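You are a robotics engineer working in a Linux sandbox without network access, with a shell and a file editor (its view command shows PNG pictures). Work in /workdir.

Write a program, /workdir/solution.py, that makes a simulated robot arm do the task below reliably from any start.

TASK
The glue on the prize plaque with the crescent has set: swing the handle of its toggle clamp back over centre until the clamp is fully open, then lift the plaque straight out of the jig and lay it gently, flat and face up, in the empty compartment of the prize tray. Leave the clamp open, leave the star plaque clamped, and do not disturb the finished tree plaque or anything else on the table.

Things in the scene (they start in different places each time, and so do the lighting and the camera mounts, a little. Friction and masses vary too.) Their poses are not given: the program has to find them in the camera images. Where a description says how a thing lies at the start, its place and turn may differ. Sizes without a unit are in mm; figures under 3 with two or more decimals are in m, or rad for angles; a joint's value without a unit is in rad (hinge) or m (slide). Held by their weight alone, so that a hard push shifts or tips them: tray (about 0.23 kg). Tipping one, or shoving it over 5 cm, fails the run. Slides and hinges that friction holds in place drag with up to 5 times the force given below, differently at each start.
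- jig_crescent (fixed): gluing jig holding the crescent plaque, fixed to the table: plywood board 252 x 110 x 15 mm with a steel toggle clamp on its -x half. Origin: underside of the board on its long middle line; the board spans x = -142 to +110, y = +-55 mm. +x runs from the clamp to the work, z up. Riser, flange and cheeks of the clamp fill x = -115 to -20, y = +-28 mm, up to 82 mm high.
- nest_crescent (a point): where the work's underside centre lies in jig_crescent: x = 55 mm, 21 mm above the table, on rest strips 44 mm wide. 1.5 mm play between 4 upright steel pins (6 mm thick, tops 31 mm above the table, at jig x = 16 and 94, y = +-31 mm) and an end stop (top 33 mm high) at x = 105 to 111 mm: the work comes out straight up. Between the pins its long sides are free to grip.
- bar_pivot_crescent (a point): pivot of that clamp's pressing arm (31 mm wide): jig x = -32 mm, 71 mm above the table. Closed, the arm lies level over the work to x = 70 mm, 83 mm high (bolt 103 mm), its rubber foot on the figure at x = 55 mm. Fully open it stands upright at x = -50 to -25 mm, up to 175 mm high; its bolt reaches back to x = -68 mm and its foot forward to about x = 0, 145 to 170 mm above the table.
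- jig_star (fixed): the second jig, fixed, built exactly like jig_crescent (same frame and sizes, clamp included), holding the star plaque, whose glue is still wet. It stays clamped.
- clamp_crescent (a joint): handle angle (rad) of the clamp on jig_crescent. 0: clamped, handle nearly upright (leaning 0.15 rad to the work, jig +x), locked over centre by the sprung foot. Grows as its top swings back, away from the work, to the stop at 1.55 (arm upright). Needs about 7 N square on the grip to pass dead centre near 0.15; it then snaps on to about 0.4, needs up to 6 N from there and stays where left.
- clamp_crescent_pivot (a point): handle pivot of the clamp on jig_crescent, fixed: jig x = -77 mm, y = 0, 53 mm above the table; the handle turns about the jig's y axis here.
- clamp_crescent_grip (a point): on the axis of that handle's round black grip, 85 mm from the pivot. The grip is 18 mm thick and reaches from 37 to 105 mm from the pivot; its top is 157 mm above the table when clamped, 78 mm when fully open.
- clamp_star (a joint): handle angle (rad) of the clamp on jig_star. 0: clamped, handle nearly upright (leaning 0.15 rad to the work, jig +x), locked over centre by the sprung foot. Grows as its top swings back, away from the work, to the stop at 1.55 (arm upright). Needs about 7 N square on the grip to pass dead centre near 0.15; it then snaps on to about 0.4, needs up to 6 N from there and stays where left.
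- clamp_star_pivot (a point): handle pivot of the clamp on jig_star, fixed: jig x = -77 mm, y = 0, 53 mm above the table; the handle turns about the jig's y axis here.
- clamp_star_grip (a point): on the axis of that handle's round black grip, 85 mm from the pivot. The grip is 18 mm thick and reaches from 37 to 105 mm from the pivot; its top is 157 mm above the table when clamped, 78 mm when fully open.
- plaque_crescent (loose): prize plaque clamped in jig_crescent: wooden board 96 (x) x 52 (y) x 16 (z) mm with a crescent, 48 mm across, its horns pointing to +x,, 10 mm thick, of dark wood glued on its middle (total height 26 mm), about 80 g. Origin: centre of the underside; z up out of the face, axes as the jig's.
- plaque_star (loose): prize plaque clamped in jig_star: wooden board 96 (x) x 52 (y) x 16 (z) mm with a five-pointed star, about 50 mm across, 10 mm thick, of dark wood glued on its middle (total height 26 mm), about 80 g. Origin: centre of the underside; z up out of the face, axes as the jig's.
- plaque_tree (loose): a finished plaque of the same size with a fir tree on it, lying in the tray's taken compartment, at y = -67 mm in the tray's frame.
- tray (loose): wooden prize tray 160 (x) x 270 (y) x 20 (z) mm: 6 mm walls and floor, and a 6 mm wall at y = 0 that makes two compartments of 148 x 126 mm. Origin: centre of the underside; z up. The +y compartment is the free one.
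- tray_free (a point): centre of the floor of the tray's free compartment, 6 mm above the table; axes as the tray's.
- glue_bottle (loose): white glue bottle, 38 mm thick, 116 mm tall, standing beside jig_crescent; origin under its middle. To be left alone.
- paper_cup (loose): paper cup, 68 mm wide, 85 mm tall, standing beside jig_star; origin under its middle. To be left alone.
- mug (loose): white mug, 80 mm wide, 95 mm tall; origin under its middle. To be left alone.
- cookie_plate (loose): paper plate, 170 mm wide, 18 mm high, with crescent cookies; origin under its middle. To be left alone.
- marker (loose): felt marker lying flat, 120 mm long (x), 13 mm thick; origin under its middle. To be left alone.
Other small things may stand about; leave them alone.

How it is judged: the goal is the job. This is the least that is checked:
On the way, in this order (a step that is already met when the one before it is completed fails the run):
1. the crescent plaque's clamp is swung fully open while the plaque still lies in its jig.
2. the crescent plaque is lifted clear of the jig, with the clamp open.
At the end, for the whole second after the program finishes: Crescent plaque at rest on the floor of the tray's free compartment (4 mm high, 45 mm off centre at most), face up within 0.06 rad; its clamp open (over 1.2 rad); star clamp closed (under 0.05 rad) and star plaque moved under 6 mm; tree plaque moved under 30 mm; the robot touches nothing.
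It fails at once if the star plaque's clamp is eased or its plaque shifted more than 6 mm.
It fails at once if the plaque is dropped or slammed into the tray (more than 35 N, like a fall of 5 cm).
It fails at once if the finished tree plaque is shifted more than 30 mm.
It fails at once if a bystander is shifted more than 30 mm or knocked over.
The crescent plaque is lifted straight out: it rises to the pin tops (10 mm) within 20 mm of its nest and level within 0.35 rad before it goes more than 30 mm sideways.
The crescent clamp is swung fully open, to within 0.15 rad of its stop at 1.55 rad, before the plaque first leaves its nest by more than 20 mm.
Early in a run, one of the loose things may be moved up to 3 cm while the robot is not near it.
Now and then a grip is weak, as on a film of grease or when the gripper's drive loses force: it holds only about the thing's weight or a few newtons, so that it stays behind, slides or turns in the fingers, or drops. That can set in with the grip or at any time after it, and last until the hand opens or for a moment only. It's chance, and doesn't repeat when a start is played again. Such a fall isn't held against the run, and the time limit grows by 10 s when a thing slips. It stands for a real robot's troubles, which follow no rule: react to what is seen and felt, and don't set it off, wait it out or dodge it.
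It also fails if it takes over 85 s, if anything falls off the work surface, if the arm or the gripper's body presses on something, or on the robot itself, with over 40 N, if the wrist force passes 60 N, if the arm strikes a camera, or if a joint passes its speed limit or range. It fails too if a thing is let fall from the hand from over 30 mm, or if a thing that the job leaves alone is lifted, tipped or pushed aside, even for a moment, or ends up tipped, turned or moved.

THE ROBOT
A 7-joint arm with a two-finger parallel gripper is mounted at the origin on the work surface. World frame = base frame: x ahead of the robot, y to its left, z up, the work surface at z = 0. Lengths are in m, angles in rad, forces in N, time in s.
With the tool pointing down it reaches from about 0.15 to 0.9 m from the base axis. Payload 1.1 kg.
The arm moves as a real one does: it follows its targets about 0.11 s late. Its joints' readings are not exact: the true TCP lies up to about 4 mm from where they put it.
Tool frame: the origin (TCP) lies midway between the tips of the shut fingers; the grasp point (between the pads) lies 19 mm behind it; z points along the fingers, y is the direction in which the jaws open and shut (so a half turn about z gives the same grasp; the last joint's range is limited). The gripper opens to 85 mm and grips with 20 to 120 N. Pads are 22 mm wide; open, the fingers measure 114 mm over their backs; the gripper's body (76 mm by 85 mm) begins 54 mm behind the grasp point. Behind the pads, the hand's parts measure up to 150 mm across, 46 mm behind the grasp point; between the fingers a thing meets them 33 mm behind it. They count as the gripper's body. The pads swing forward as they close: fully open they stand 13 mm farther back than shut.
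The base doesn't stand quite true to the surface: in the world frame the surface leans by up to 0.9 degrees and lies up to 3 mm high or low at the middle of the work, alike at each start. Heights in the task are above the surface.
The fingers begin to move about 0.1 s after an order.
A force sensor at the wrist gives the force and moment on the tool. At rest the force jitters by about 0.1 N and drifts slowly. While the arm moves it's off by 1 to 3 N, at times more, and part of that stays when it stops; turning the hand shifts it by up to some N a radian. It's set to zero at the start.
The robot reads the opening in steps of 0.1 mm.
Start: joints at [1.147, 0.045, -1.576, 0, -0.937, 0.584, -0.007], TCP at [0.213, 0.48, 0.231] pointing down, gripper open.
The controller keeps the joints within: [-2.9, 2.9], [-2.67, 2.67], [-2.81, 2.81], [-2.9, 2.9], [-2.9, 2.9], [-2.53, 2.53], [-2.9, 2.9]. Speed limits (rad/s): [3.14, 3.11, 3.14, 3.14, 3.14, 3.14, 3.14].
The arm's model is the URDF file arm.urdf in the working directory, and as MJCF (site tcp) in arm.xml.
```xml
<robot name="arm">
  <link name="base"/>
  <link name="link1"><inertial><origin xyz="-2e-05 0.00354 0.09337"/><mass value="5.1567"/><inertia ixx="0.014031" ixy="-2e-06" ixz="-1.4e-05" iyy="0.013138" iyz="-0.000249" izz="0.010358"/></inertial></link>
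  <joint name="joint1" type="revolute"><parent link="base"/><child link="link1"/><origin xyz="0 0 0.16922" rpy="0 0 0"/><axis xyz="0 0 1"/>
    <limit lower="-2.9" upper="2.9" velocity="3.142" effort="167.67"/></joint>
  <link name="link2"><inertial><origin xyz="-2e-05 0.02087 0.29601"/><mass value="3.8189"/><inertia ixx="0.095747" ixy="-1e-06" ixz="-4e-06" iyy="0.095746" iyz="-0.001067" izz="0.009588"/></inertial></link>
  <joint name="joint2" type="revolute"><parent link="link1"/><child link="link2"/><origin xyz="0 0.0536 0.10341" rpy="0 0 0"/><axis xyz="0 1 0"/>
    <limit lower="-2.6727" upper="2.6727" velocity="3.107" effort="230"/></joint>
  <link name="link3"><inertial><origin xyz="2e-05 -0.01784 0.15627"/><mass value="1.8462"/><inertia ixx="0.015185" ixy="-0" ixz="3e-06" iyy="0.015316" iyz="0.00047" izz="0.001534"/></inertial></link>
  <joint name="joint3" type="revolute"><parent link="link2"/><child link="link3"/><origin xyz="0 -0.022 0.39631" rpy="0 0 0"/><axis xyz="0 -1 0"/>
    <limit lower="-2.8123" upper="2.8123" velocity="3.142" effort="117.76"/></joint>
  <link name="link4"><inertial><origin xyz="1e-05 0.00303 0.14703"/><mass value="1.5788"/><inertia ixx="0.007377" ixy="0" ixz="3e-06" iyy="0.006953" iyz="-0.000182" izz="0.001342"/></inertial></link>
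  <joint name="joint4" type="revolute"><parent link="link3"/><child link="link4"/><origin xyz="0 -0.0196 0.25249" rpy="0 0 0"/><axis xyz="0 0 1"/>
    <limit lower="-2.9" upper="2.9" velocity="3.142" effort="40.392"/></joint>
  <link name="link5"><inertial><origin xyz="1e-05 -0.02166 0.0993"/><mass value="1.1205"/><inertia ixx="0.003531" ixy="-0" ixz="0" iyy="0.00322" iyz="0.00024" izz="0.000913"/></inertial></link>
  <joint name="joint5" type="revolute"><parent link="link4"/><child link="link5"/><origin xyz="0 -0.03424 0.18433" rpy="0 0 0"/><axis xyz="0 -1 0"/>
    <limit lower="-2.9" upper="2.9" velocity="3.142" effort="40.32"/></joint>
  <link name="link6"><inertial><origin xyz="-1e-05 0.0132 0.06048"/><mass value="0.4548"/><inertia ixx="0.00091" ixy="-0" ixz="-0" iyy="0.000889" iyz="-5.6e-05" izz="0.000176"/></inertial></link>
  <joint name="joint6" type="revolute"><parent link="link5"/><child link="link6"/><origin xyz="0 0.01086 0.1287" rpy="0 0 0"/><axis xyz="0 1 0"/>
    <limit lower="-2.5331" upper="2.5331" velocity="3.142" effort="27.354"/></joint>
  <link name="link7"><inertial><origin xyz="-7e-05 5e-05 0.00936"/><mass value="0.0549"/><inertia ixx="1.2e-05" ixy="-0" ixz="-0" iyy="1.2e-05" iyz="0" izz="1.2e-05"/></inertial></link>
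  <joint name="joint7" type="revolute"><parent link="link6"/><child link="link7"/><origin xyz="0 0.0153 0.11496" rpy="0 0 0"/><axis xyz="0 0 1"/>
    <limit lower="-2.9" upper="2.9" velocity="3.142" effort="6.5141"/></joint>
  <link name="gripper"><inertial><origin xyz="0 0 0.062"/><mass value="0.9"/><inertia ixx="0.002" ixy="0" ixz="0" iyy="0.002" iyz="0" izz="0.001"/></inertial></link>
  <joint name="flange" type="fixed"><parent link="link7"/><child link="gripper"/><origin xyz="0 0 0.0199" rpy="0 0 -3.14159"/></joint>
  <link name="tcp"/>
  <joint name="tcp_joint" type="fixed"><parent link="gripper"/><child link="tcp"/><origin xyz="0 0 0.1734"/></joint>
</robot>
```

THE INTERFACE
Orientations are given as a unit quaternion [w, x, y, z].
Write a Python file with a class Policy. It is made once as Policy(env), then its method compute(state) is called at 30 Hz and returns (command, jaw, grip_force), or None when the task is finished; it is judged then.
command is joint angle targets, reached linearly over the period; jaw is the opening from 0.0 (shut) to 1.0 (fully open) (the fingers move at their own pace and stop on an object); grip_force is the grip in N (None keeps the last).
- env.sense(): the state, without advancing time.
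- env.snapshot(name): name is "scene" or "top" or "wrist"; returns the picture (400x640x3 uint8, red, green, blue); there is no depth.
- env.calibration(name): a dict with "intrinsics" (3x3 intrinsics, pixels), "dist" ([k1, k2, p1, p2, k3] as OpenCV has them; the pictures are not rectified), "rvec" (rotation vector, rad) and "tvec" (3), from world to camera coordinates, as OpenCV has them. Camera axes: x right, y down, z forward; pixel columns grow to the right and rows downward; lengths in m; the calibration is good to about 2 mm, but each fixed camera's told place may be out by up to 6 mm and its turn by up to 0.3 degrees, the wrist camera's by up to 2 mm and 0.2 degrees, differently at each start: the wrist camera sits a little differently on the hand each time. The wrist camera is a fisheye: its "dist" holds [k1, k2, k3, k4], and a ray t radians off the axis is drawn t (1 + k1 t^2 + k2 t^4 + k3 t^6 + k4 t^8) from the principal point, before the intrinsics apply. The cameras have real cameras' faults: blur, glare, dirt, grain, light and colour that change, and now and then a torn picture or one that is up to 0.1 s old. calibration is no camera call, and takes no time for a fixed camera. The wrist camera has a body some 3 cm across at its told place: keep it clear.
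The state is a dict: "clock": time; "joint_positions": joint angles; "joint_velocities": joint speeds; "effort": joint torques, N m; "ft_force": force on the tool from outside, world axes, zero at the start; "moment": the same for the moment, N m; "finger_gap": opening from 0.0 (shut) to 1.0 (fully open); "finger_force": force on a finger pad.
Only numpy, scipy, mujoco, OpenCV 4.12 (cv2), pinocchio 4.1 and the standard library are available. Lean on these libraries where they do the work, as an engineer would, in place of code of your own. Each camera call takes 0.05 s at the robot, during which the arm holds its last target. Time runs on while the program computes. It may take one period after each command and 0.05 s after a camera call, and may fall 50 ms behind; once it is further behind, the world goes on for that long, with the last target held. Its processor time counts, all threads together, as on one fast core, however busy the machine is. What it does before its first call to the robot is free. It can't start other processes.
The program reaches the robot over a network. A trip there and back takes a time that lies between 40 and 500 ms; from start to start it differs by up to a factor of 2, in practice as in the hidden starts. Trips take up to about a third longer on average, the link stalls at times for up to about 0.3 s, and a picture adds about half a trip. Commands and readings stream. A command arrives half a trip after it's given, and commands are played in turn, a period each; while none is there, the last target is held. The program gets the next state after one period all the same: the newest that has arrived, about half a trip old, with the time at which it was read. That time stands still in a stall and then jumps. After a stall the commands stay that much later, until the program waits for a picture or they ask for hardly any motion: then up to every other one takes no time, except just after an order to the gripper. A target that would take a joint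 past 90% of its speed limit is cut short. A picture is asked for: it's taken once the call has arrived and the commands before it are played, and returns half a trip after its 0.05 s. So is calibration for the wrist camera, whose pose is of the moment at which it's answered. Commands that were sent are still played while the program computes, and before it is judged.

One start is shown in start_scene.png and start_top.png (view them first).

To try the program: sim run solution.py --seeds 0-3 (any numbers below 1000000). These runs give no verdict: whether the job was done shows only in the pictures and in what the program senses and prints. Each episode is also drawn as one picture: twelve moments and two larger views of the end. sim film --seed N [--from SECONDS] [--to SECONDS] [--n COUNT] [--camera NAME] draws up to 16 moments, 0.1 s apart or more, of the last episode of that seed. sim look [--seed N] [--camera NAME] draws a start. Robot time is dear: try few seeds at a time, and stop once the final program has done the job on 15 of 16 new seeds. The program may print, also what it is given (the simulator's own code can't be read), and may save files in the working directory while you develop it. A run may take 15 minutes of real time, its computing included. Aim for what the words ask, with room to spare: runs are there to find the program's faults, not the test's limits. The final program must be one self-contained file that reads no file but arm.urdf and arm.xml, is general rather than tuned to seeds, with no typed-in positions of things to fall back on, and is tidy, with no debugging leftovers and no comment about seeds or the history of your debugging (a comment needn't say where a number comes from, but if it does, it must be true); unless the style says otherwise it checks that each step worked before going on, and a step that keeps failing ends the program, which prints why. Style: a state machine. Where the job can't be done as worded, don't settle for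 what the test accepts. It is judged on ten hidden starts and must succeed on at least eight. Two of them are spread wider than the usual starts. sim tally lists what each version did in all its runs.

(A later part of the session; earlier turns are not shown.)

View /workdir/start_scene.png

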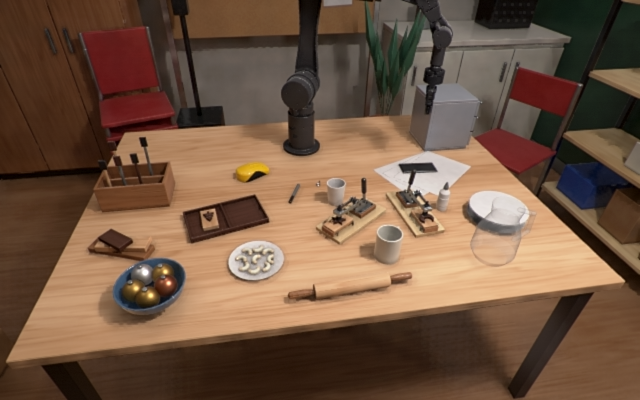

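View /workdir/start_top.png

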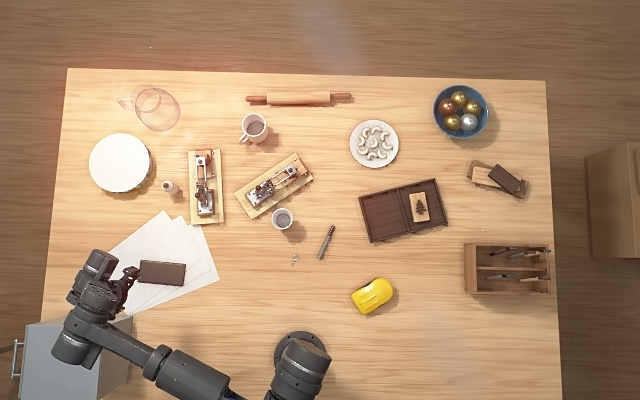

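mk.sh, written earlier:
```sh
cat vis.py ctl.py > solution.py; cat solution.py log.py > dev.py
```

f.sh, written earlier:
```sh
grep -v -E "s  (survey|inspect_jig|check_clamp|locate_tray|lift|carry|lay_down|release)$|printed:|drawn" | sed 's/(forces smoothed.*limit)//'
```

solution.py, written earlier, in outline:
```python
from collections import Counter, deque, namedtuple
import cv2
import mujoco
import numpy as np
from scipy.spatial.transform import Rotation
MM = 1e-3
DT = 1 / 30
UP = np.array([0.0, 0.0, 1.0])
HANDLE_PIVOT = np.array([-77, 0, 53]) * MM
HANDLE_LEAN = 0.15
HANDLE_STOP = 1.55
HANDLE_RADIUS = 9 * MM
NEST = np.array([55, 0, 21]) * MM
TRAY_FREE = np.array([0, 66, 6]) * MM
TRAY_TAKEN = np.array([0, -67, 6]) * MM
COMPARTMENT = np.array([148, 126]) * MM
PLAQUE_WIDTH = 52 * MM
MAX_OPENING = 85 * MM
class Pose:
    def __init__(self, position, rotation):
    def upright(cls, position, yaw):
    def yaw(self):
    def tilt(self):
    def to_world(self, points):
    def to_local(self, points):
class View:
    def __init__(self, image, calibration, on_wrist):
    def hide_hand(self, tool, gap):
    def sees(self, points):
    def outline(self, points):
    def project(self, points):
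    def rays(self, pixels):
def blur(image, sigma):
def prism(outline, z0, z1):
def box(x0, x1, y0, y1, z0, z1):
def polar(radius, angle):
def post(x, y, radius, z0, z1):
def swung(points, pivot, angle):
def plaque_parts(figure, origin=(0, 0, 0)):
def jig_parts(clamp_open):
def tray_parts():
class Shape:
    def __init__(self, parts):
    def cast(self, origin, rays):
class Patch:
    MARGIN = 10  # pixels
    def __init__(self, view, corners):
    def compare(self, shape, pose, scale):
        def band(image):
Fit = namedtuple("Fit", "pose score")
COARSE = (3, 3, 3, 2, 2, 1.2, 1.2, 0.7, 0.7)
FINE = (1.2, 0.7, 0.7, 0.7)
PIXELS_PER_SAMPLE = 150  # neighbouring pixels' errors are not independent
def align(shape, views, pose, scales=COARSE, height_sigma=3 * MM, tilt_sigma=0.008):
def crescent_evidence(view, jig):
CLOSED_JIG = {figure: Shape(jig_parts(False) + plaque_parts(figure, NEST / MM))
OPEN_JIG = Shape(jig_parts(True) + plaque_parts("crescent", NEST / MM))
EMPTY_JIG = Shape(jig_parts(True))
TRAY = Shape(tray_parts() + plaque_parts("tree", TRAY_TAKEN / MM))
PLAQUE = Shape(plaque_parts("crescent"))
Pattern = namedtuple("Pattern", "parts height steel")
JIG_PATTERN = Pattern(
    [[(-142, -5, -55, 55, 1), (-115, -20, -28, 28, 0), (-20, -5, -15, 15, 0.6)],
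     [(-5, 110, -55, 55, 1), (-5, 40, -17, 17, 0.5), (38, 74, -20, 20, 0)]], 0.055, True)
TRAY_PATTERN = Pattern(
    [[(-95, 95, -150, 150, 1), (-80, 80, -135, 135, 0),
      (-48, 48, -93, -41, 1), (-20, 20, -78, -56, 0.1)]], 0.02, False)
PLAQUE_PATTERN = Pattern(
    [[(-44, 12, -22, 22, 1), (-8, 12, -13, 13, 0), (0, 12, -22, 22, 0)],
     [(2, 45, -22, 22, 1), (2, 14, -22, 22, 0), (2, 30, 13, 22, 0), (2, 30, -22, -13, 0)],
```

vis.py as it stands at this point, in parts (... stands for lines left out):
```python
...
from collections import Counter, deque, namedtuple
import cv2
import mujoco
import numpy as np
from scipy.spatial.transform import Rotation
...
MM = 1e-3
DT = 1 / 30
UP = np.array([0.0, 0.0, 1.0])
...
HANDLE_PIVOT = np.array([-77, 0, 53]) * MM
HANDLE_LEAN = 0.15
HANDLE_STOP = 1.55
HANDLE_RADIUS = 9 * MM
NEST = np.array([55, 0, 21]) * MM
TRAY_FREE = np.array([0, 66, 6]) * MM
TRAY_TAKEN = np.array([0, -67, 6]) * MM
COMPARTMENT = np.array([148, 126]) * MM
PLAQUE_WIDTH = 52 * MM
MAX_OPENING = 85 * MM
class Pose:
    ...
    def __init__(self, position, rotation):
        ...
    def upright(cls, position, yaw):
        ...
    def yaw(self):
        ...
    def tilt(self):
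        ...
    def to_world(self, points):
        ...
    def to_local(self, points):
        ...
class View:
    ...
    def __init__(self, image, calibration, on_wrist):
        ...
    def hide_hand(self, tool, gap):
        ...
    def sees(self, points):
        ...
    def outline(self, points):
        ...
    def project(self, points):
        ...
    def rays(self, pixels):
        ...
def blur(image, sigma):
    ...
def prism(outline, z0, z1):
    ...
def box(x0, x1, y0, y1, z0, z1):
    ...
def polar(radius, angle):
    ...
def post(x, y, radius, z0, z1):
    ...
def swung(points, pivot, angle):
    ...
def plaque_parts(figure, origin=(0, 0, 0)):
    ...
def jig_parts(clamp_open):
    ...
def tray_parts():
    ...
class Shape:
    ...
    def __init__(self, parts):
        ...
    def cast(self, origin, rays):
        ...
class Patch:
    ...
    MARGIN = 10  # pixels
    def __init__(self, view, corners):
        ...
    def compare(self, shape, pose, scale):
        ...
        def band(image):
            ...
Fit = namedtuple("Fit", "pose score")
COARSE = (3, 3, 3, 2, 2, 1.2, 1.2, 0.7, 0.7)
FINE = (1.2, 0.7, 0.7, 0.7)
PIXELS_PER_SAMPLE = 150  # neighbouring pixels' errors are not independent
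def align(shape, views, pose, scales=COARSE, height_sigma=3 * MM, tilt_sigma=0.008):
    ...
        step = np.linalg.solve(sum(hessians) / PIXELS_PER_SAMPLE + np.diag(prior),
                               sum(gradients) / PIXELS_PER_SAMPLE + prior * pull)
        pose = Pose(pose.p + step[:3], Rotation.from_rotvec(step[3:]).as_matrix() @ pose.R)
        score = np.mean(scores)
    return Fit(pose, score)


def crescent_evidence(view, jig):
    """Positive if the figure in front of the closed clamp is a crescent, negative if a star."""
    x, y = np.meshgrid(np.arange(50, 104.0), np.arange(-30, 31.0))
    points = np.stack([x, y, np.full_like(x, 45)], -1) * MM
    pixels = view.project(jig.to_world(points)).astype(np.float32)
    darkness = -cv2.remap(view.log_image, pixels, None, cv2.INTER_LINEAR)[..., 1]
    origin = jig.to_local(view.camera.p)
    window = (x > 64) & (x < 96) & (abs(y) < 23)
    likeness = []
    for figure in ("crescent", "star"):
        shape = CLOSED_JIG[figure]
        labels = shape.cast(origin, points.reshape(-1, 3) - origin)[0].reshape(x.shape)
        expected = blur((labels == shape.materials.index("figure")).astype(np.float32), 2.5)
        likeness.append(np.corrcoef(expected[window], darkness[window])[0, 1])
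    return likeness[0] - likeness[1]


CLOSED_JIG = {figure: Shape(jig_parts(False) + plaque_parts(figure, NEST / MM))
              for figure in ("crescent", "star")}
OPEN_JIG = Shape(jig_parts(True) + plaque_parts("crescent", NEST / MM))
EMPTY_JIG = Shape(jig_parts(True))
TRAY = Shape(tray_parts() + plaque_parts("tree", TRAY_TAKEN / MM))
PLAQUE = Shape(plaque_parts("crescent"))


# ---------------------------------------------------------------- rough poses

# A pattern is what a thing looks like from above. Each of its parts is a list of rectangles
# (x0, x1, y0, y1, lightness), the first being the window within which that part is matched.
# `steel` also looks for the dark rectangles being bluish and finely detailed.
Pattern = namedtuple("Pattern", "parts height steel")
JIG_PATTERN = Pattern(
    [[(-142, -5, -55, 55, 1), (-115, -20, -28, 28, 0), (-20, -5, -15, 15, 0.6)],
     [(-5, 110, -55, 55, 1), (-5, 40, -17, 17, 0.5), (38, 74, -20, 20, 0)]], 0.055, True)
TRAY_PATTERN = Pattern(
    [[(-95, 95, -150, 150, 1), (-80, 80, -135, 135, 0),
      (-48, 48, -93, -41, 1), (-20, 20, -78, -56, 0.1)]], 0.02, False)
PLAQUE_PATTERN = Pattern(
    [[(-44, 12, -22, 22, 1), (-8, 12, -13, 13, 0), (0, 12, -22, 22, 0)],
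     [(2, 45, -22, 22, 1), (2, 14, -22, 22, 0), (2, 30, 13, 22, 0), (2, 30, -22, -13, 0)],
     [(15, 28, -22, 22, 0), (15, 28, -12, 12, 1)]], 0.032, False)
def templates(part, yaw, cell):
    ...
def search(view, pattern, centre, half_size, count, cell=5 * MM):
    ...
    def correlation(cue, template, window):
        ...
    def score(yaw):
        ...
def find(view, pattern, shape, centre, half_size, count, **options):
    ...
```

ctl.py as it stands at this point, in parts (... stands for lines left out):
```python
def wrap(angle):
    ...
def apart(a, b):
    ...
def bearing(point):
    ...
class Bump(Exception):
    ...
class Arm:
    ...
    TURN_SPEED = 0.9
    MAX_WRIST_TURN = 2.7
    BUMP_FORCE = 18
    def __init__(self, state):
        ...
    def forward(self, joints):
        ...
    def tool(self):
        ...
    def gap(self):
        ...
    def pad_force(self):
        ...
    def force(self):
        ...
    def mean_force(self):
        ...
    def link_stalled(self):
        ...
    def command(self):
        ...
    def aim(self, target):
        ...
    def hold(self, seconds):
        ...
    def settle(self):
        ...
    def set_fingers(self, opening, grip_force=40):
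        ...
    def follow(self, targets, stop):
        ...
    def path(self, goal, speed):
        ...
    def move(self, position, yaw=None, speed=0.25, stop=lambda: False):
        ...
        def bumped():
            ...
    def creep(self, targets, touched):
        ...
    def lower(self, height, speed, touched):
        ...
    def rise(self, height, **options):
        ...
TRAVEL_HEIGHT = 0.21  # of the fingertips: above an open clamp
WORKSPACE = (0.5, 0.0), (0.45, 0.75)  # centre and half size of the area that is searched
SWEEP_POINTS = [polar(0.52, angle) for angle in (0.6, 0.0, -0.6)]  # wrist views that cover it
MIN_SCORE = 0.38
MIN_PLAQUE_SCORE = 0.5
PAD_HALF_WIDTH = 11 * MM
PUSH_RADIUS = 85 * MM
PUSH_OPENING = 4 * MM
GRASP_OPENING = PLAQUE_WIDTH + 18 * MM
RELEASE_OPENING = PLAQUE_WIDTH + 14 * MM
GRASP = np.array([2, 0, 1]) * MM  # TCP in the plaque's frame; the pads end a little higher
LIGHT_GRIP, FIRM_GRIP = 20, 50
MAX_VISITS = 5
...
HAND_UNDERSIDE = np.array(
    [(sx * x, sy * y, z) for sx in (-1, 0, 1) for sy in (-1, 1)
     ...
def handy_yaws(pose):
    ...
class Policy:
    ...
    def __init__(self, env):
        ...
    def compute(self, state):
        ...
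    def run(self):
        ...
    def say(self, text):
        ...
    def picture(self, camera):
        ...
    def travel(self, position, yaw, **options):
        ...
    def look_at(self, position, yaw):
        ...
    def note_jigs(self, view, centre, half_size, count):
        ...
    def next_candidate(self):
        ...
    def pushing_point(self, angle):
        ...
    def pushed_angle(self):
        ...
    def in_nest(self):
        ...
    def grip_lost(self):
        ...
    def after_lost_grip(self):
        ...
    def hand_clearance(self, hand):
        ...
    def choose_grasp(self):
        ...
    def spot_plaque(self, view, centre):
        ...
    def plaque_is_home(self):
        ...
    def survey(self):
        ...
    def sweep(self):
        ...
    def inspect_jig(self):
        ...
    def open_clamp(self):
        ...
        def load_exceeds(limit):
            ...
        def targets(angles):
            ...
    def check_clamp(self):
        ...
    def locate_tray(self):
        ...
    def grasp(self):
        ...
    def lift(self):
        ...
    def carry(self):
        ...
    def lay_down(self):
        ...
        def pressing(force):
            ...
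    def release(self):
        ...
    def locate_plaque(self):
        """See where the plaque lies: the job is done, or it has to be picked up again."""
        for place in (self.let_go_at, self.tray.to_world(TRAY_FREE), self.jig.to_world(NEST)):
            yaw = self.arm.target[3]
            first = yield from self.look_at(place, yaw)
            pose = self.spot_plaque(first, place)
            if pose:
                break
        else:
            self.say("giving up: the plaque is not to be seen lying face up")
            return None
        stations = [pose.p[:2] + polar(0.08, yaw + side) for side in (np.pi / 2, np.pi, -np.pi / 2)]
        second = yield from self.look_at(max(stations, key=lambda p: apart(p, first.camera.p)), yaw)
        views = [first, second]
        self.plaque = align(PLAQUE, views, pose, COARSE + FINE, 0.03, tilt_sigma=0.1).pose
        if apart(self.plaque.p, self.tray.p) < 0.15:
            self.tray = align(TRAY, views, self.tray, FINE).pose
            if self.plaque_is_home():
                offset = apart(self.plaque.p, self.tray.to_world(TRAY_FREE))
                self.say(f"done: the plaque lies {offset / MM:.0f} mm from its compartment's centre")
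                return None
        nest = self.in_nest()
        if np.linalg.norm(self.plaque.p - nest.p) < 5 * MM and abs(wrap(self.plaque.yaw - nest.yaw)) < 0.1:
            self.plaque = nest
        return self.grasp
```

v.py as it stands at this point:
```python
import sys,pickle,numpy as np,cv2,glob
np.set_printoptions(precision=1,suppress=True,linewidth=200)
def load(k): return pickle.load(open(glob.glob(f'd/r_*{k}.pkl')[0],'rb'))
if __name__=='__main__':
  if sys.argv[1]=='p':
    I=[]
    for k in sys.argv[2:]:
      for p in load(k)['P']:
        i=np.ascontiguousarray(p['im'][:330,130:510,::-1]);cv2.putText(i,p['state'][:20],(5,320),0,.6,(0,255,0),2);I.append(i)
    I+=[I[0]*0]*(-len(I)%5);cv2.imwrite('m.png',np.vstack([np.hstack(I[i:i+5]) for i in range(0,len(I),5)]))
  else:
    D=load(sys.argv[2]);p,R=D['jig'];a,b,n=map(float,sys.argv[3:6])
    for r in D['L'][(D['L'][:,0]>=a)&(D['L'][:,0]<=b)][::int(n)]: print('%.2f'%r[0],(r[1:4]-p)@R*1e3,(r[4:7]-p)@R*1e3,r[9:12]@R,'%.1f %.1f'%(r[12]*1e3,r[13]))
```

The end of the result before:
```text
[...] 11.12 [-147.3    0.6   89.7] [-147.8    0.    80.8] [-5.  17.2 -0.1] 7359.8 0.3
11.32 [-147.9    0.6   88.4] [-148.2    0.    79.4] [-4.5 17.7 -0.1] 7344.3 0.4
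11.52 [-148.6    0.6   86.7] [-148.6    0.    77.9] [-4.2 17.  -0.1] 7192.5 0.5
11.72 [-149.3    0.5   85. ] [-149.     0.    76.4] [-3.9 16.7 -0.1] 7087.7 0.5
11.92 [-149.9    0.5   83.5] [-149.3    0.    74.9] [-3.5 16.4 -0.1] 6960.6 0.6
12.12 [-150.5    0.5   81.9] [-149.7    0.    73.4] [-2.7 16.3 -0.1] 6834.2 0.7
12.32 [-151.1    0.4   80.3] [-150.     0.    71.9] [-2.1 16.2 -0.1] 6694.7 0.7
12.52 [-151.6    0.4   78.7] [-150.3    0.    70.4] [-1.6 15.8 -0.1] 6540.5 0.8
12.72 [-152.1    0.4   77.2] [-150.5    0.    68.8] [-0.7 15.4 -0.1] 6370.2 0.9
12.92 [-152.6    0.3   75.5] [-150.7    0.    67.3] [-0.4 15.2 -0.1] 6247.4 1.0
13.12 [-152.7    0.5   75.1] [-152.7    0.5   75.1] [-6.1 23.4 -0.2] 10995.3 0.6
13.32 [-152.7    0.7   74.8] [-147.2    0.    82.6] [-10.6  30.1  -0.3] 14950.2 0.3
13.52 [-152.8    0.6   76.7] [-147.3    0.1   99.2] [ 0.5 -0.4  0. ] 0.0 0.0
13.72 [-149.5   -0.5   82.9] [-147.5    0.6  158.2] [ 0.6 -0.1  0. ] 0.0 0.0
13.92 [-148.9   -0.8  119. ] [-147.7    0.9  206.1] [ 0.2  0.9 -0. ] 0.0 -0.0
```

```bash
cd /workdir; sed -i "s/r\[9:12\]/r[8:11]/; s/r\[12\]\*1e3,r\[13\]/r[11]*1e3,r[12]/" v.py; python - <<'E'
def rep(a,b):
    global s
    assert a in s,a; s=s.replace(a,b)
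s=open('vis.py').read()
rep('''def crescent_evidence(''','''def triangulate(shape, views, pose, landmark):
    """Pose of a thing that may lie at any height and tilt.

    Blur changes a small thing's apparent size, so its place is taken from where the lines
    of sight to a landmark on it cross.
    """
    pose = align(shape, views, pose, COARSE, height_sigma=0.03, tilt_sigma=0.1).pose
    normal, right = np.zeros((3, 3)), np.zeros(3)
    for view in views:
        sight = align(shape, [view], pose, FINE, 0.03, 0.1).pose.to_world(landmark) - view.camera.p
        across = np.eye(3) - np.outer(sight, sight) / (sight @ sight)
        normal += across
        right += across @ view.camera.p
    return Pose(np.linalg.solve(normal, right) - pose.R @ landmark, pose.R)


def crescent_evidence(''')
rep("PLAQUE = Shape(plaque_parts(\"crescent\"))\n","PLAQUE = Shape(plaque_parts(\"crescent\"))\nCRESCENT_MIDDLE = np.array([8, 0, 20]) * MM\n")
open('vis.py','w').write(s)
s=open('ctl.py').read()
rep("align(PLAQUE, views, pose, COARSE + FINE, 0.03, tilt_sigma=0.1).pose","triangulate(PLAQUE, views, pose, CRESCENT_MIDDLE)")
rep("polar(0.08, yaw + side) for side in (np.pi / 2, np.pi, -np.pi / 2)]","polar(0.12, yaw + side) for side in (np.pi / 2, np.pi, -np.pi / 2)]")
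rep("        second = yield from self.look_at(max(stations, key=lambda p: apart(p, first.camera.p)), yaw)\n","""        station = max(stations, key=lambda p: apart(p, first.camera.p) - abs(np.hypot(*p) - 0.5) / 2)
        second = yield from self.look_at(station, yaw)
""")
open('ctl.py','w').write(s)
E
sh mk.sh
cat > inj.py <<'E'

_B2=Policy
class Policy(_B2):
    """test only: opens the jaws for a moment to imitate a lost grip"""
    def compute(s,st):
        r=super().compute(st)
        if r is None: return r
        names=[x[1] for x in s.S]
        if not hasattr(s,'t0') and WHEN[0] in names: s.t0=st['clock']+WHEN[1]
        if hasattr(s,'t0') and 0<st['clock']-s.t0<WHEN[2]: return r[0],0.66,r[2]
        return r
E
run(){ (cat dev.py inj.py; echo "WHEN=$2") > inj_$1.py; sim run inj_$1.py --seeds $1 | sh f.sh; }
run 14 "('lift',0,1.0)"; run 15 "('lift',1.15,.35)"; run 16 "('carry',.8,.35)"; run 17 "('carry',1.5,.35)"
```

```text
seed 14: ran (52.13 s, 5.09 s of it while the program computed)
  peaks : {'wrist_N': 23.07, 'joint_speed': 0.36}
    d/r_1799215184748815648.pkl
      6.1 s  this jig holds the star (evidence -0.45)
     10.2 s  this jig holds the crescent (evidence 0.72)
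     10.2 s  open_clamp
     20.8 s  grasp
     27.4 s  the plaque slipped out of the fingers
     27.4 s  locate_plaque
     30.5 s  grasp
       in jig [55.  0. 21.] yaw 0.00 tilt 0.004 [ 0.002 -0.     0.001]
     35.0 s  the grip is weak (21 N)
     35.8 s  grasp
       in jig [55.  0. 21.] yaw 0.00 tilt 0.004 [ 0.002 -0.     0.001]
     46.8 s  locate_plaque
       in tray [ 1.3996 65.6846 15.0193] tilt 0.090
     50.1 s  done: the plaque lies 1 mm from its compartment's centre
1 run
seed 15: ran (50.06 s, 4.88 s of it while the program computed)
  peaks : {'wrist_N': 27.06, 'joint_speed': 0.38}
    d/r_1799215250706037627.pkl
      5.7 s  this jig holds the star (evidence -0.34)
     10.7 s  this jig holds the crescent (evidence 0.75)
     10.7 s  open_clamp
     21.2 s  grasp
     28.3 s  the plaque slipped out of the fingers
     28.3 s  locate_plaque
     30.9 s  grasp
       in jig [55. -0. 21.] yaw 0.00 tilt 0.004 [0.002 0.    0.001]
     44.6 s  locate_plaque
       in tray [-1.623  64.3057  9.8507] tilt 0.030
     48.0 s  done: the plaque lies 2 mm from its compartment's centre
1 run
seed 16: stopped at 59.17 s: the arm or the gripper's body pressed on something with over 40 N (gripper body/arm wrist3 on clamp_star_c0) (59.17 s, 6.46 s of it while the program computed)
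  peaks : {'wrist_N': 36.54, 'joint_speed': 0.51}
    d/r_1799215305923754525.pkl
      6.3 s  this jig holds the crescent (evidence 0.56)
      6.3 s  open_clamp
     18.7 s  grasp
     28.5 s  the plaque slipped out of the fingers
     28.5 s  locate_plaque
     36.9 s  grasp
       in jig [ -22.4977 -107.9281    0.254 ] yaw -1.79 tilt 0.014 [0.002 0.    0.001]
     41.7 s  the fingers closed to 11 mm, which is not the plaque's width
     43.1 s  locate_plaque
     46.6 s  grasp
       in jig [ -35.9439 -107.0076    0.4949] yaw -1.30 tilt 0.028 [ 0.002 -0.     0.001]
     50.9 s  the fingers closed to 0 mm, which is not the plaque's width
     52.3 s  locate_plaque
     56.3 s  grasp
       in jig [  60.766  -293.5102   23.8376] yaw 0.77 tilt 0.015 [ 0.014 -0.     0.003]
1 run
seed 17: ran (44.53 s, 5.29 s of it while the program computed)
  peaks : {'wrist_N': 26.83, 'joint_speed': 0.3}
    d/r_1799215362955273106.pkl
      5.7 s  this jig holds the star (evidence -0.35)
     11.0 s  this jig holds the crescent (evidence 0.59)
     11.0 s  open_clamp
     21.4 s  grasp
     30.9 s  the plaque slipped out of the fingers
     30.9 s  locate_plaque
       in tray [  4.3904 112.9567  25.8612] tilt 0.067
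     34.1 s  grasp
       in jig [-113.1722  451.9571   22.1266] yaw 0.35 tilt 0.067 [ 0.002 -0.     0.001]
     37.8 s  the fingers closed to 41 mm, which is not the plaque's width
     39.0 s  locate_plaque
       in tray [ 2.9058 98.6238 15.052 ] tilt 0.032
     42.5 s  done: the plaque lies 33 mm from its compartment's centre
1 run
```

```bash
cd /workdir; cat > w.py <<'E'
import sys
from solution import *
from v import load
I=[]
for k in sys.argv[1:]:
  for p in load(k)['P']:
    if p['state']=='locate_plaque': I.append(cv2.resize(p['im'][40:260,200:440,::-1],None,fx=2,fy=2,interpolation=cv2.INTER_CUBIC))
I+=[I[0]*0]*(-len(I)%4);cv2.imwrite('m.png',np.vstack([np.hstack(I[i:i+4]) for i in range(0,len(I),4)]))
E
python w.py 8815648 5273106; python v.py l 8815648 33.3 35.3 3;python v.py l 5273106 36.3 38 3; sim film --seed 16 --from 27.5 --to 57.5 --n 16 --camera wrist; ls -t pics | head -4
```

View /workdir/m.png

```text
33.31 [57.2 -0.2 38.1] [57.   0.  25.5] [-0.6 -0.1  0.3] 70.0 0.0
33.41 [56.8  0.2 30.5] [57.   0.  22.5] [-0.6  0.4 -0.7] 70.0 0.0
33.51 [56.6  0.4 24.8] [57. -0. 22.] [-0.1  0.9 -0.6] 70.0 0.0
33.61 [56.6  0.4 22.1] [57. -0. 22.] [-0.2  0.3 -0.2] 70.0 0.0
33.71 [56.9  0.2 21.8] [57. -0. 22.] [-0.   0.2  0.3] 70.0 0.0
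33.81 [56.9  0.1 21.8] [57. -0. 22.] [-0.  -0.1  0.1] 70.0 0.0
33.91 [56.9  0.1 21.8] [57. -0. 22.] [-0.1  0.1  0.1] 70.0 0.0
34.01 [56.9  0.1 21.8] [57. -0. 22.] [ 0.   0.1 -0. ] 65.4 0.0
34.11 [56.9  0.1 21.9] [57. -0. 22.] [-1.2  3.5 18. ] 51.4 22.0
34.21 [57.1 -0.  21.9] [57. -0. 22.] [-1.2  0.8  6.9] 51.2 22.2
34.31 [57.1 -0.  21.8] [57.   0.  22.2] [-0.3  0.1 -0.7] 51.2 21.5
34.41 [57.  -0.  21.8] [57.   0.  23.8] [-0.3  0.1  0. ] 51.2 21.5
34.51 [57.  -0.  21.8] [57.  0. 25.] [-0.3  0.1  0.1] 51.2 21.5
34.61 [57.1 -0.  21.8] [57.  0. 25.] [-0.3  0.2 -0.1] 51.2 21.5
34.71 [56.9  0.1 21.8] [57.  0. 25.] [-0.1 -0.1 -0.9] 51.2 21.5
34.81 [56.7  0.3 22.4] [57.  0. 25.] [-0.1  0.1 -0.9] 51.2 21.5
34.91 [56.5  0.5 23. ] [57.  0. 25.] [ 0.1  0.1 -0.6] 51.2 21.5
35.01 [56.3  0.6 23.6] [57.  0. 25.] [-0.   0.2 -1. ] 51.2 21.5
35.11 [56.3  0.6 23.8] [57.   0.  24.4] [ 0. -0. -1.] 51.2 21.5
35.21 [56.3  0.6 24.1] [57.   0.  22.6] [ 0.  -0.  -1.2] 51.2 21.5
36.33 [-112.5  452.7   55.1] [-111.4  452.7   53. ] [0.3 0.6 0.2] 70.0 0.0
36.42 [-111.7  452.8   53.3] [-111.4  452.7   50.7] [0.5 0.2 0.6] 70.0 0.0
36.52 [-110.8  453.1   53.3] [-111.4  452.7   45.5] [ 0.2 -0.3  0.3] 70.0 0.0
36.62 [-110.3  453.2   51.5] [-111.4  452.7   38.2] [-0.1 -0.8  1.1] 70.0 0.0
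36.73 [-110.5  453.    45.9] [-111.3  452.6   30.9] [ 1.4  0.  -0.4] 70.0 0.0
36.83 [-111.1  452.7   38. ] [-111.3  452.6   25.6] [0.4 0.6 1.4] 70.0 0.0
36.92 [-111.6  452.4   30.3] [-111.3  452.6   23.4] [ 0.4 -1.  -0.8] 70.0 0.0
37.02 [-111.8  452.3   25. ] [-111.3  452.6   23.2] [0.  0.3 0.1] 70.0 0.0
37.12 [-111.7  452.3   23. ] [-111.3  452.6   23.2] [0.4 0.1 0.1] 70.0 0.0
37.23 [-111.4  452.4   22.9] [-111.3  452.6   23.2] [0.2 0.2 0.1] 70.0 0.0
37.33 [-111.4  452.5   22.9] [-111.3  452.6   23.2] [0.2 0.3 0.3] 70.0 0.0
37.42 [-111.4  452.5   22.9] [-111.3  452.6   23.2] [0.3 0.3 0.3] 70.0 0.0
37.52 [-111.4  452.5   22.9] [-111.3  452.6   23.2] [0.3 0.3 0.2] 60.7 0.0
37.62 [-111.4  452.5   22.9] [-111.3  452.6   23.2] [0.4 0.3 0.3] 45.8 0.0
37.73 [-111.2  452.8   23.1] [-111.3  452.6   23.2] [-1.5  0.4 16.2] 40.8 18.9
37.83 [-111.2  452.8   23.1] [-111.3  452.6   23.2] [-1.5  0.4 16.1] 40.8 18.8
37.92 [-110.9  453.    23.4] [-111.3  452.6   23.2] [-3.5  2.  28.9] 38.8 38.0
picture: /workdir/pics/part_1_16.png
part_1_16.png
film_23_17.png
film_22_16.png
film_21_15.png
```

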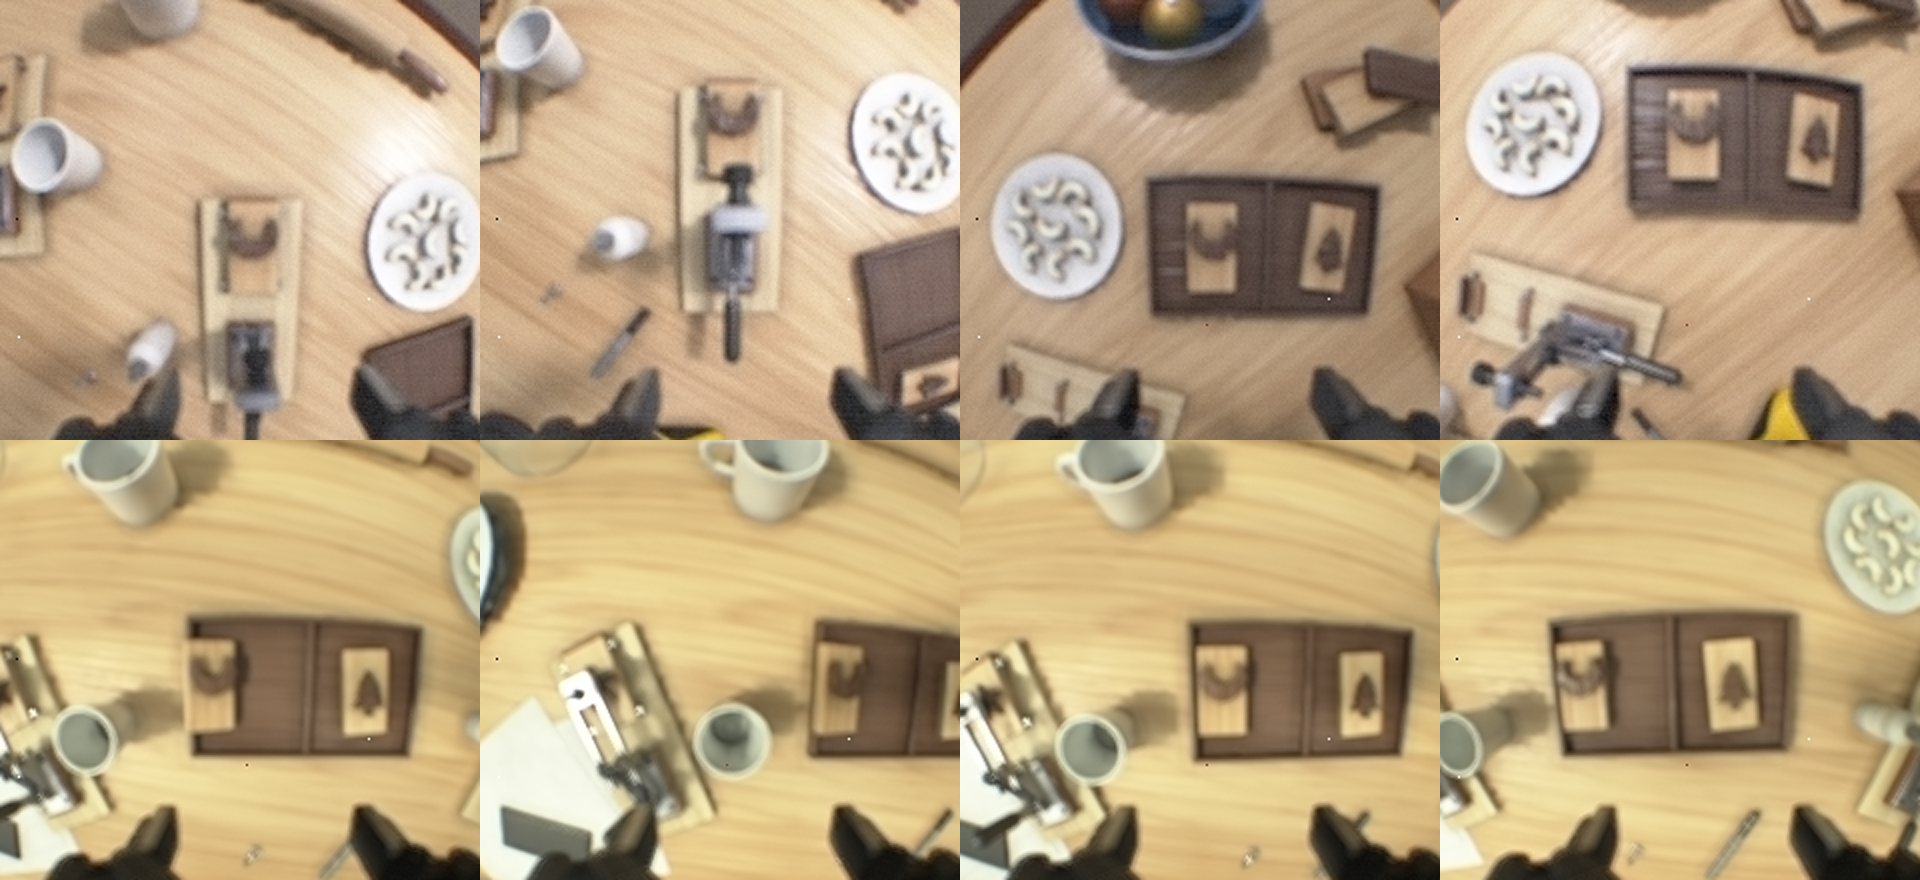

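View /workdir/pics/part_1_16.png

View /workdir/pics/film_22_16.png

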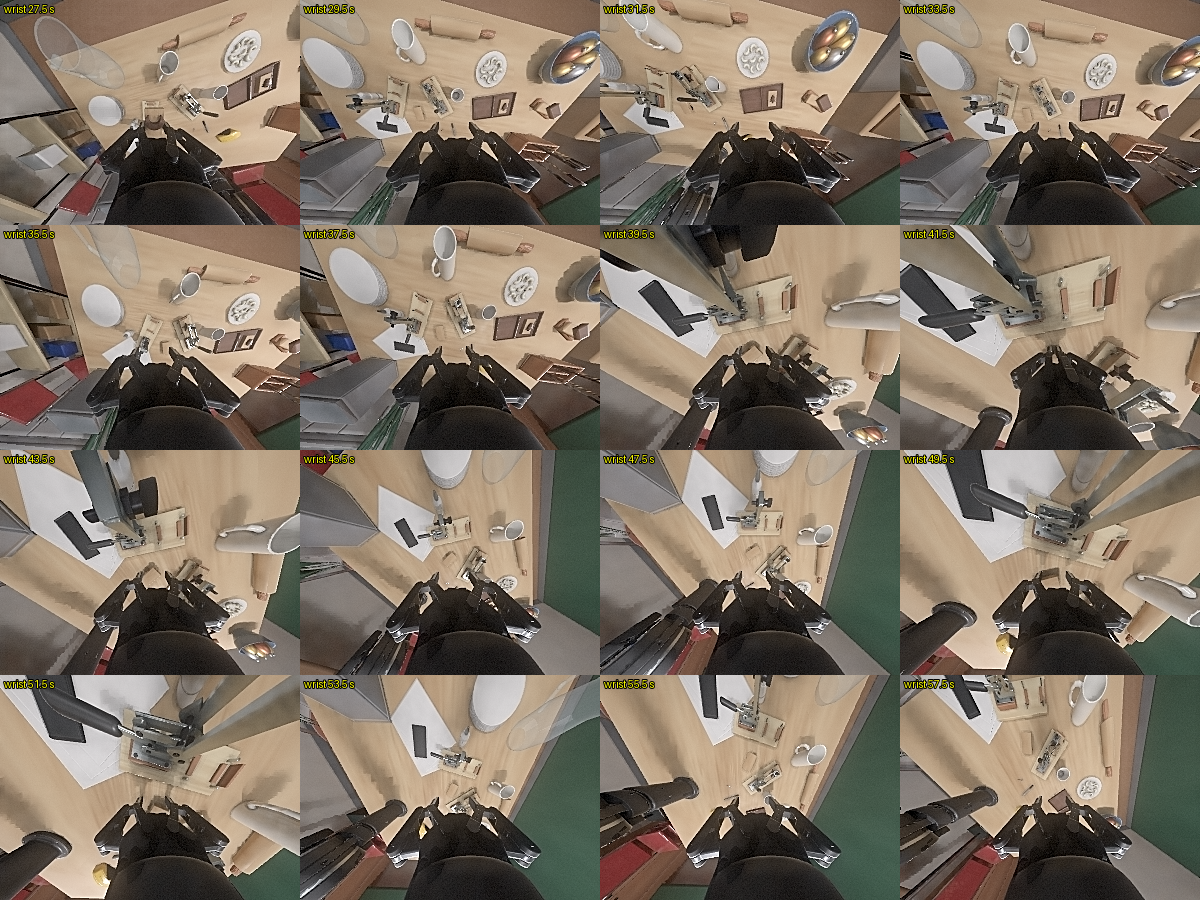

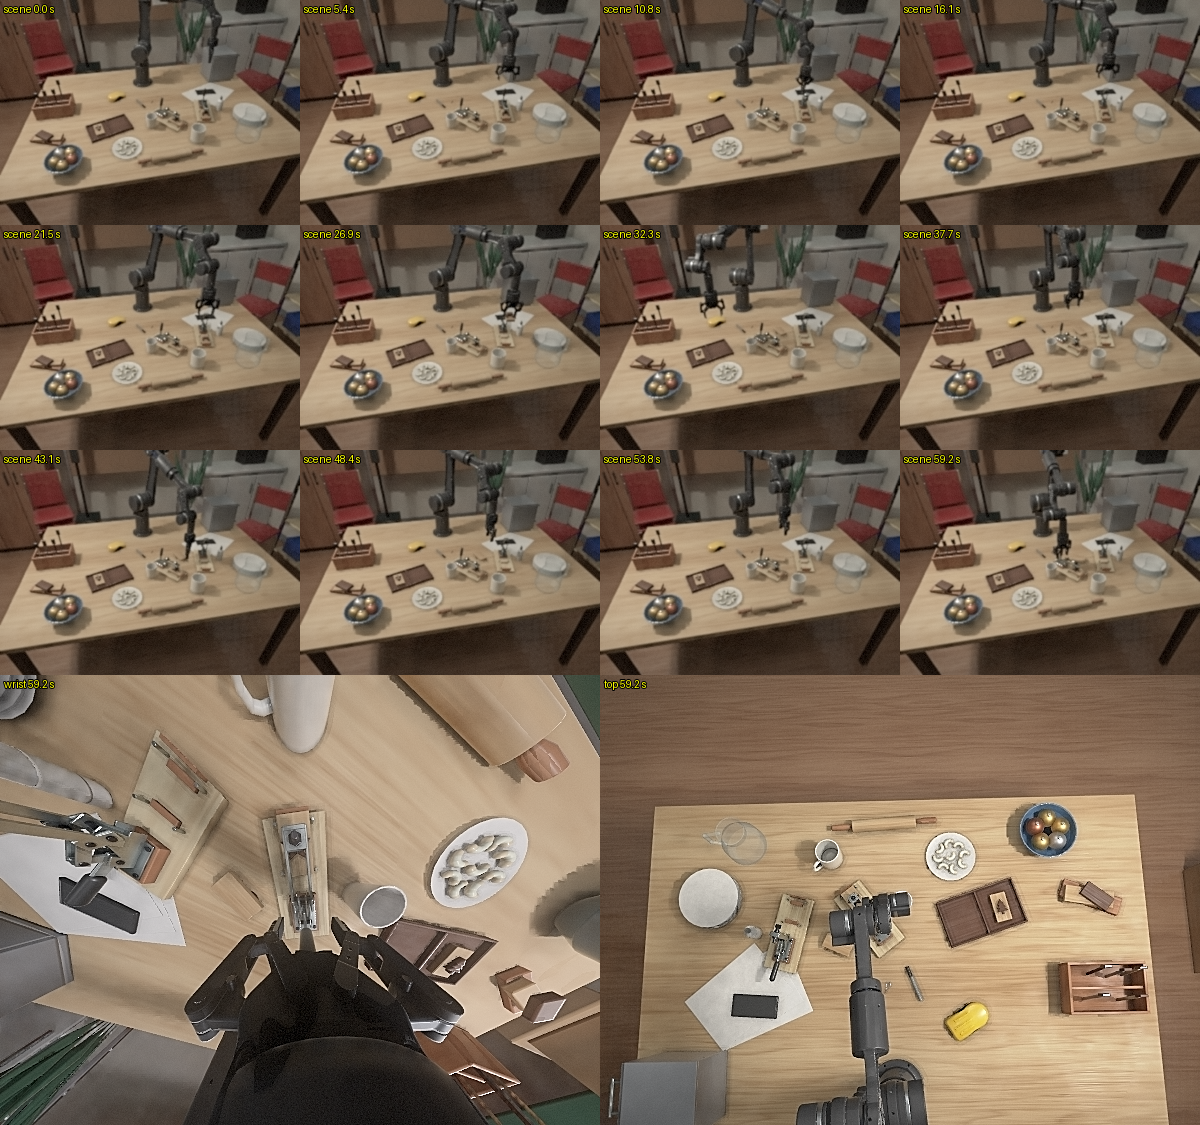

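```bash
cd /workdir; python v.py l 8815648 35 38.2 3;echo; python v.py l 8815648 24.8 26.6 3; cat > t6.py <<'E'
from solution import *
import pickle,glob
np.set_printoptions(precision=2,suppress=True,linewidth=200)
def mk(p):
    v=View(p['im'],p['cal'],True);v.hide_hand(Pose(*p['tool']),p['gap']);return v
for f in sorted(glob.glob('d/r_*'))[8:]:
    D=pickle.load(open(f,'rb'));L=D['L'];P=[p for p in D['P'] if p['state']=='locate_plaque'];J=Pose(*D['jig'])
    t=[t for t,s in D['S'] if s=='release'][-1];z=L[np.searchsorted(L[:,0],t),3]-.001
    for i in range(0,len(P),2):
        V=[mk(p) for p in P[i:i+2]];r=find(V[0],PLAQUE_PATTERN,PLAQUE,V[0].camera.p,(.2,.2),6,cell=3*MM)
        p=triangulate(PLAQUE,V,r[0].pose,CRESCENT_MIDDLE);q=align(PLAQUE,V,p,COARSE*2,.03,.4)
        print(f[-11:],np.array([x.score for x in r[:3]]),'dz %.1f'%((p.p[2]-z)*1e3),J.to_local(p.p)*1e3,'tilt %.2f %.2f score %.2f'%(p.tilt,q.pose.tilt,q.score))
E
OPENBLAS_NUM_THREADS=1 python t6.py
```

```text
35.01 [56.3  0.6 23.6] [57.  0. 25.] [-0.   0.2 -1. ] 51.2 21.5
35.11 [56.3  0.6 23.8] [57.   0.  24.4] [ 0. -0. -1.] 51.2 21.5
35.21 [56.3  0.6 24.1] [57.   0.  22.6] [ 0.  -0.  -1.2] 51.2 21.5
35.31 [56.5  0.4 24.3] [57. -0. 22.] [ 0.1  0.  -0.8] 51.2 21.5
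35.41 [56.5  0.4 24.3] [57. -0. 22.] [ 0.1  0.1 -0.9] 51.2 21.5
35.51 [56.5  0.4 24.3] [57. -0. 22.] [ 0.1  0.1 -0.4] 51.7 3.4
35.61 [56.7  0.3 24.2] [57. -0. 22.] [-0.   0.1  0.3] 65.5 0.0
35.71 [56.7  0.3 23.6] [57. -0. 22.] [0.5 0.1 0.5] 70.0 0.0
35.81 [56.8  0.2 22.9] [57. -0. 22.] [ 0.1 -0.1  0.1] 70.0 0.0
35.91 [56.9  0.1 22.5] [57. -0. 22.] [-0.3  0.1 -0.2] 70.0 0.0
36.01 [56.9  0.1 22.3] [57. -0. 22.] [-0.1  0.2  0.1] 70.0 0.0
36.11 [57.   0.1 22.1] [57. -0. 22.] [-0.1  0.2  0. ] 70.0 0.0
36.21 [57.   0.  22.1] [57. -0. 22.] [0.  0.1 0.1] 70.0 0.0
36.31 [57.1 -0.  22.1] [57. -0. 22.] [ 0.1  0.2 -0.1] 65.4 0.0
36.41 [57.1  0.  22.2] [57. -0. 22.] [-2.   1.2 20.5] 51.4 21.3
36.51 [57.2 -0.1 22.2] [57. -0. 22.] [-0.4  2.3  5.4] 51.2 22.5
36.61 [57.2 -0.1 22.2] [57.   0.4 22. ] [-0.4  2.4  5.3] 51.2 22.5
36.71 [57.2 -0.1 22.2] [57.  1. 22.] [-0.4  2.4  5.3] 51.2 22.5
36.81 [57.2 -0.1 22.2] [57.   1.6 22. ] [-0.4  2.3  5.3] 51.2 22.5
36.91 [57.2 -0.1 22.2] [57.   2.2 22. ] [-0.4  2.3  5.3] 51.2 22.5
37.01 [57.2 -0.1 22.2] [57.   2.8 22. ] [-0.7  2.6  5.4] 51.2 22.5
37.11 [57.2 -0.1 22.2] [57.   3.4 22. ] [-0.9  3.   5.9] 51.2 22.6
37.21 [57.3 -0.1 22.2] [57.   3.6 22.2] [-2.5  1.8  6.2] 51.2 22.6
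37.31 [57.6  0.  22.2] [57.   3.6 23.8] [-3.4  0.6  6.4] 51.2 22.6
37.41 [57.6  0.  22.2] [57.   3.6 25. ] [-3.5  0.4  6. ] 51.2 22.6
37.51 [57.5  0.3 22.4] [57.   3.6 25. ] [-1.   0.1 -1.3] 51.2 21.8
37.61 [57.5  1.2 23.5] [57.   3.6 25. ] [-0.7 -0.3 -0.9] 50.5 58.5
37.71 [57.5  2.1 24.3] [57.   3.6 25. ] [ 0.   0.2 -0.8] 50.5 58.5
37.81 [57.5  2.7 24.7] [57.   3.6 25. ] [-0.3 -0.1 -0.9] 50.5 58.5
37.91 [57.5  3.1 24.9] [57.   3.6 25. ] [ 0.4 -0.4 -0.9] 50.5 58.5
38.01 [57.5  3.3 25. ] [57.   3.6 25.3] [ 0.2 -0.1 -0.8] 50.5 58.5
38.11 [57.4  3.4 25. ] [57.   3.6 27.1] [ 0.1 -0.2 -1. ] 50.5 58.5

24.80 [56.8 -0.  21.8] [57. -0. 22.] [0.1 0.1 0. ] 70.0 0.0
24.90 [56.8 -0.  21.8] [57. -0. 22.] [0.1 0.  0.1] 70.0 0.0
25.00 [56.8 -0.  21.8] [57. -0. 22.] [0.2 0.1 0.1] 69.5 0.0
25.10 [56.8  0.  21.8] [57. -0. 22.] [0.1 3.8 1.2] 55.9 0.3
25.20 [57.  -0.1 21.9] [57. -0. 22.] [-0.9  1.1  8.2] 51.2 23.5
25.30 [57.  -0.1 21.9] [57.  0. 22.] [-1.   1.   8.8] 51.2 23.6
25.40 [57.  -0.1 21.9] [57.   0.  23.2] [-1.   1.   8.8] 51.2 23.6
25.50 [57.  -0.1 21.9] [57.   0.  24.8] [-1.   1.1  8.8] 51.2 23.6
25.60 [57.  -0.1 21.9] [57.  0. 25.] [-1.   1.1  8.8] 51.2 23.6
25.70 [57.  -0.1 22.1] [57.  0. 25.] [0.4 0.3 6.4] 50.6 52.5
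25.80 [57.  -0.1 22.1] [57.  0. 25.] [0.2 0.5 5.2] 50.6 52.4
25.90 [57.  -0.1 22.1] [57.  0. 25.] [0.1 0.4 5.2] 50.6 52.4
26.00 [57.  -0.1 22.1] [57.  0. 25.] [0.2 0.5 5.2] 50.6 52.4
26.10 [57.  -0.2 22.1] [57.   0.  25.1] [0.2 0.5 5.2] 50.6 52.4
26.20 [57.  -0.1 22.1] [57.   0.  26.3] [0.3 0.5 5.2] 50.6 52.4
26.30 [57.  -0.1 22.1] [57.   0.  29.2] [ 0.3 -0.1 -0.2] 55.0 0.0
26.40 [56.7  0.2 22.9] [57.   0.  33.4] [ 0.4  0.3 -0.1] 56.1 0.0
26.50 [55.4  1.2 25.8] [56.9  0.  38.1] [-0.3  0.1 -0.6] 56.1 0.0
26.60 [55.7  0.9 31.3] [56.9  0.  42. ] [1.6 0.8 0.1] 56.1 0.0
9917056.pkl [0.65 0.47 0.43] dz 3.7 [ 108.45 -259.18   10.08] tilt 0.03 0.06 score 0.67
1240859.pkl [0.77 0.43 0.43] dz -0.9 [ 170.37 -571.87    5.63] tilt 0.07 0.12 score 0.75
7781850.pkl [0.75 0.44 0.43] dz 4.9 [-217.08 -668.97    9.58] tilt 0.03 0.06 score 0.77
3548308.pkl [0.76 0.59 0.5 ] dz 3.4 [381.77 186.58  14.06] tilt 0.02 0.05 score 0.75
9089033.pkl [0.77 0.45 0.43] dz 4.9 [ 393.32 -465.92   11.79] tilt 0.04 0.08 score 0.79
2088197.pkl [0.8  0.43 0.43] dz 3.0 [-291.03  343.83    7.32] tilt 0.05 0.11 score 0.81
1204503.pkl [0.74 0.44 0.43] dz 3.8 [ 400.56 -556.49   10.44] tilt 0.04 0.09 score 0.70
2113332.pkl [0.77 0.43 0.43] dz 2.8 [ 140.17 -460.06   10.23] tilt 0.06 0.11 score 0.74
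8815648.pkl [0.63 0.45 0.44] dz 12.8 [58.38  0.85 22.36] tilt 0.05 0.16 score 0.35
8815648.pkl [0.78 0.45 0.44] dz 7.8 [-116.36 -248.81   16.76] tilt 0.09 0.17 score 0.64
6037627.pkl [0.7  0.52 0.44] dz 17.1 [53.16  1.   24.86] tilt 0.04 0.21 score 0.48
6037627.pkl [0.78 0.47 0.45] dz 3.5 [-137.32  283.34   10.12] tilt 0.03 0.06 score 0.72
5273106.pkl [0.51 0.44 0.43] dz 0.0 [-113.15  451.98   22.13] tilt 0.07 0.20 score 0.42
5273106.pkl [0.63 0.61 0.43] dz -1.9 [-53.14 288.29  21.29] tilt 0.04 0.11 score 0.56
```

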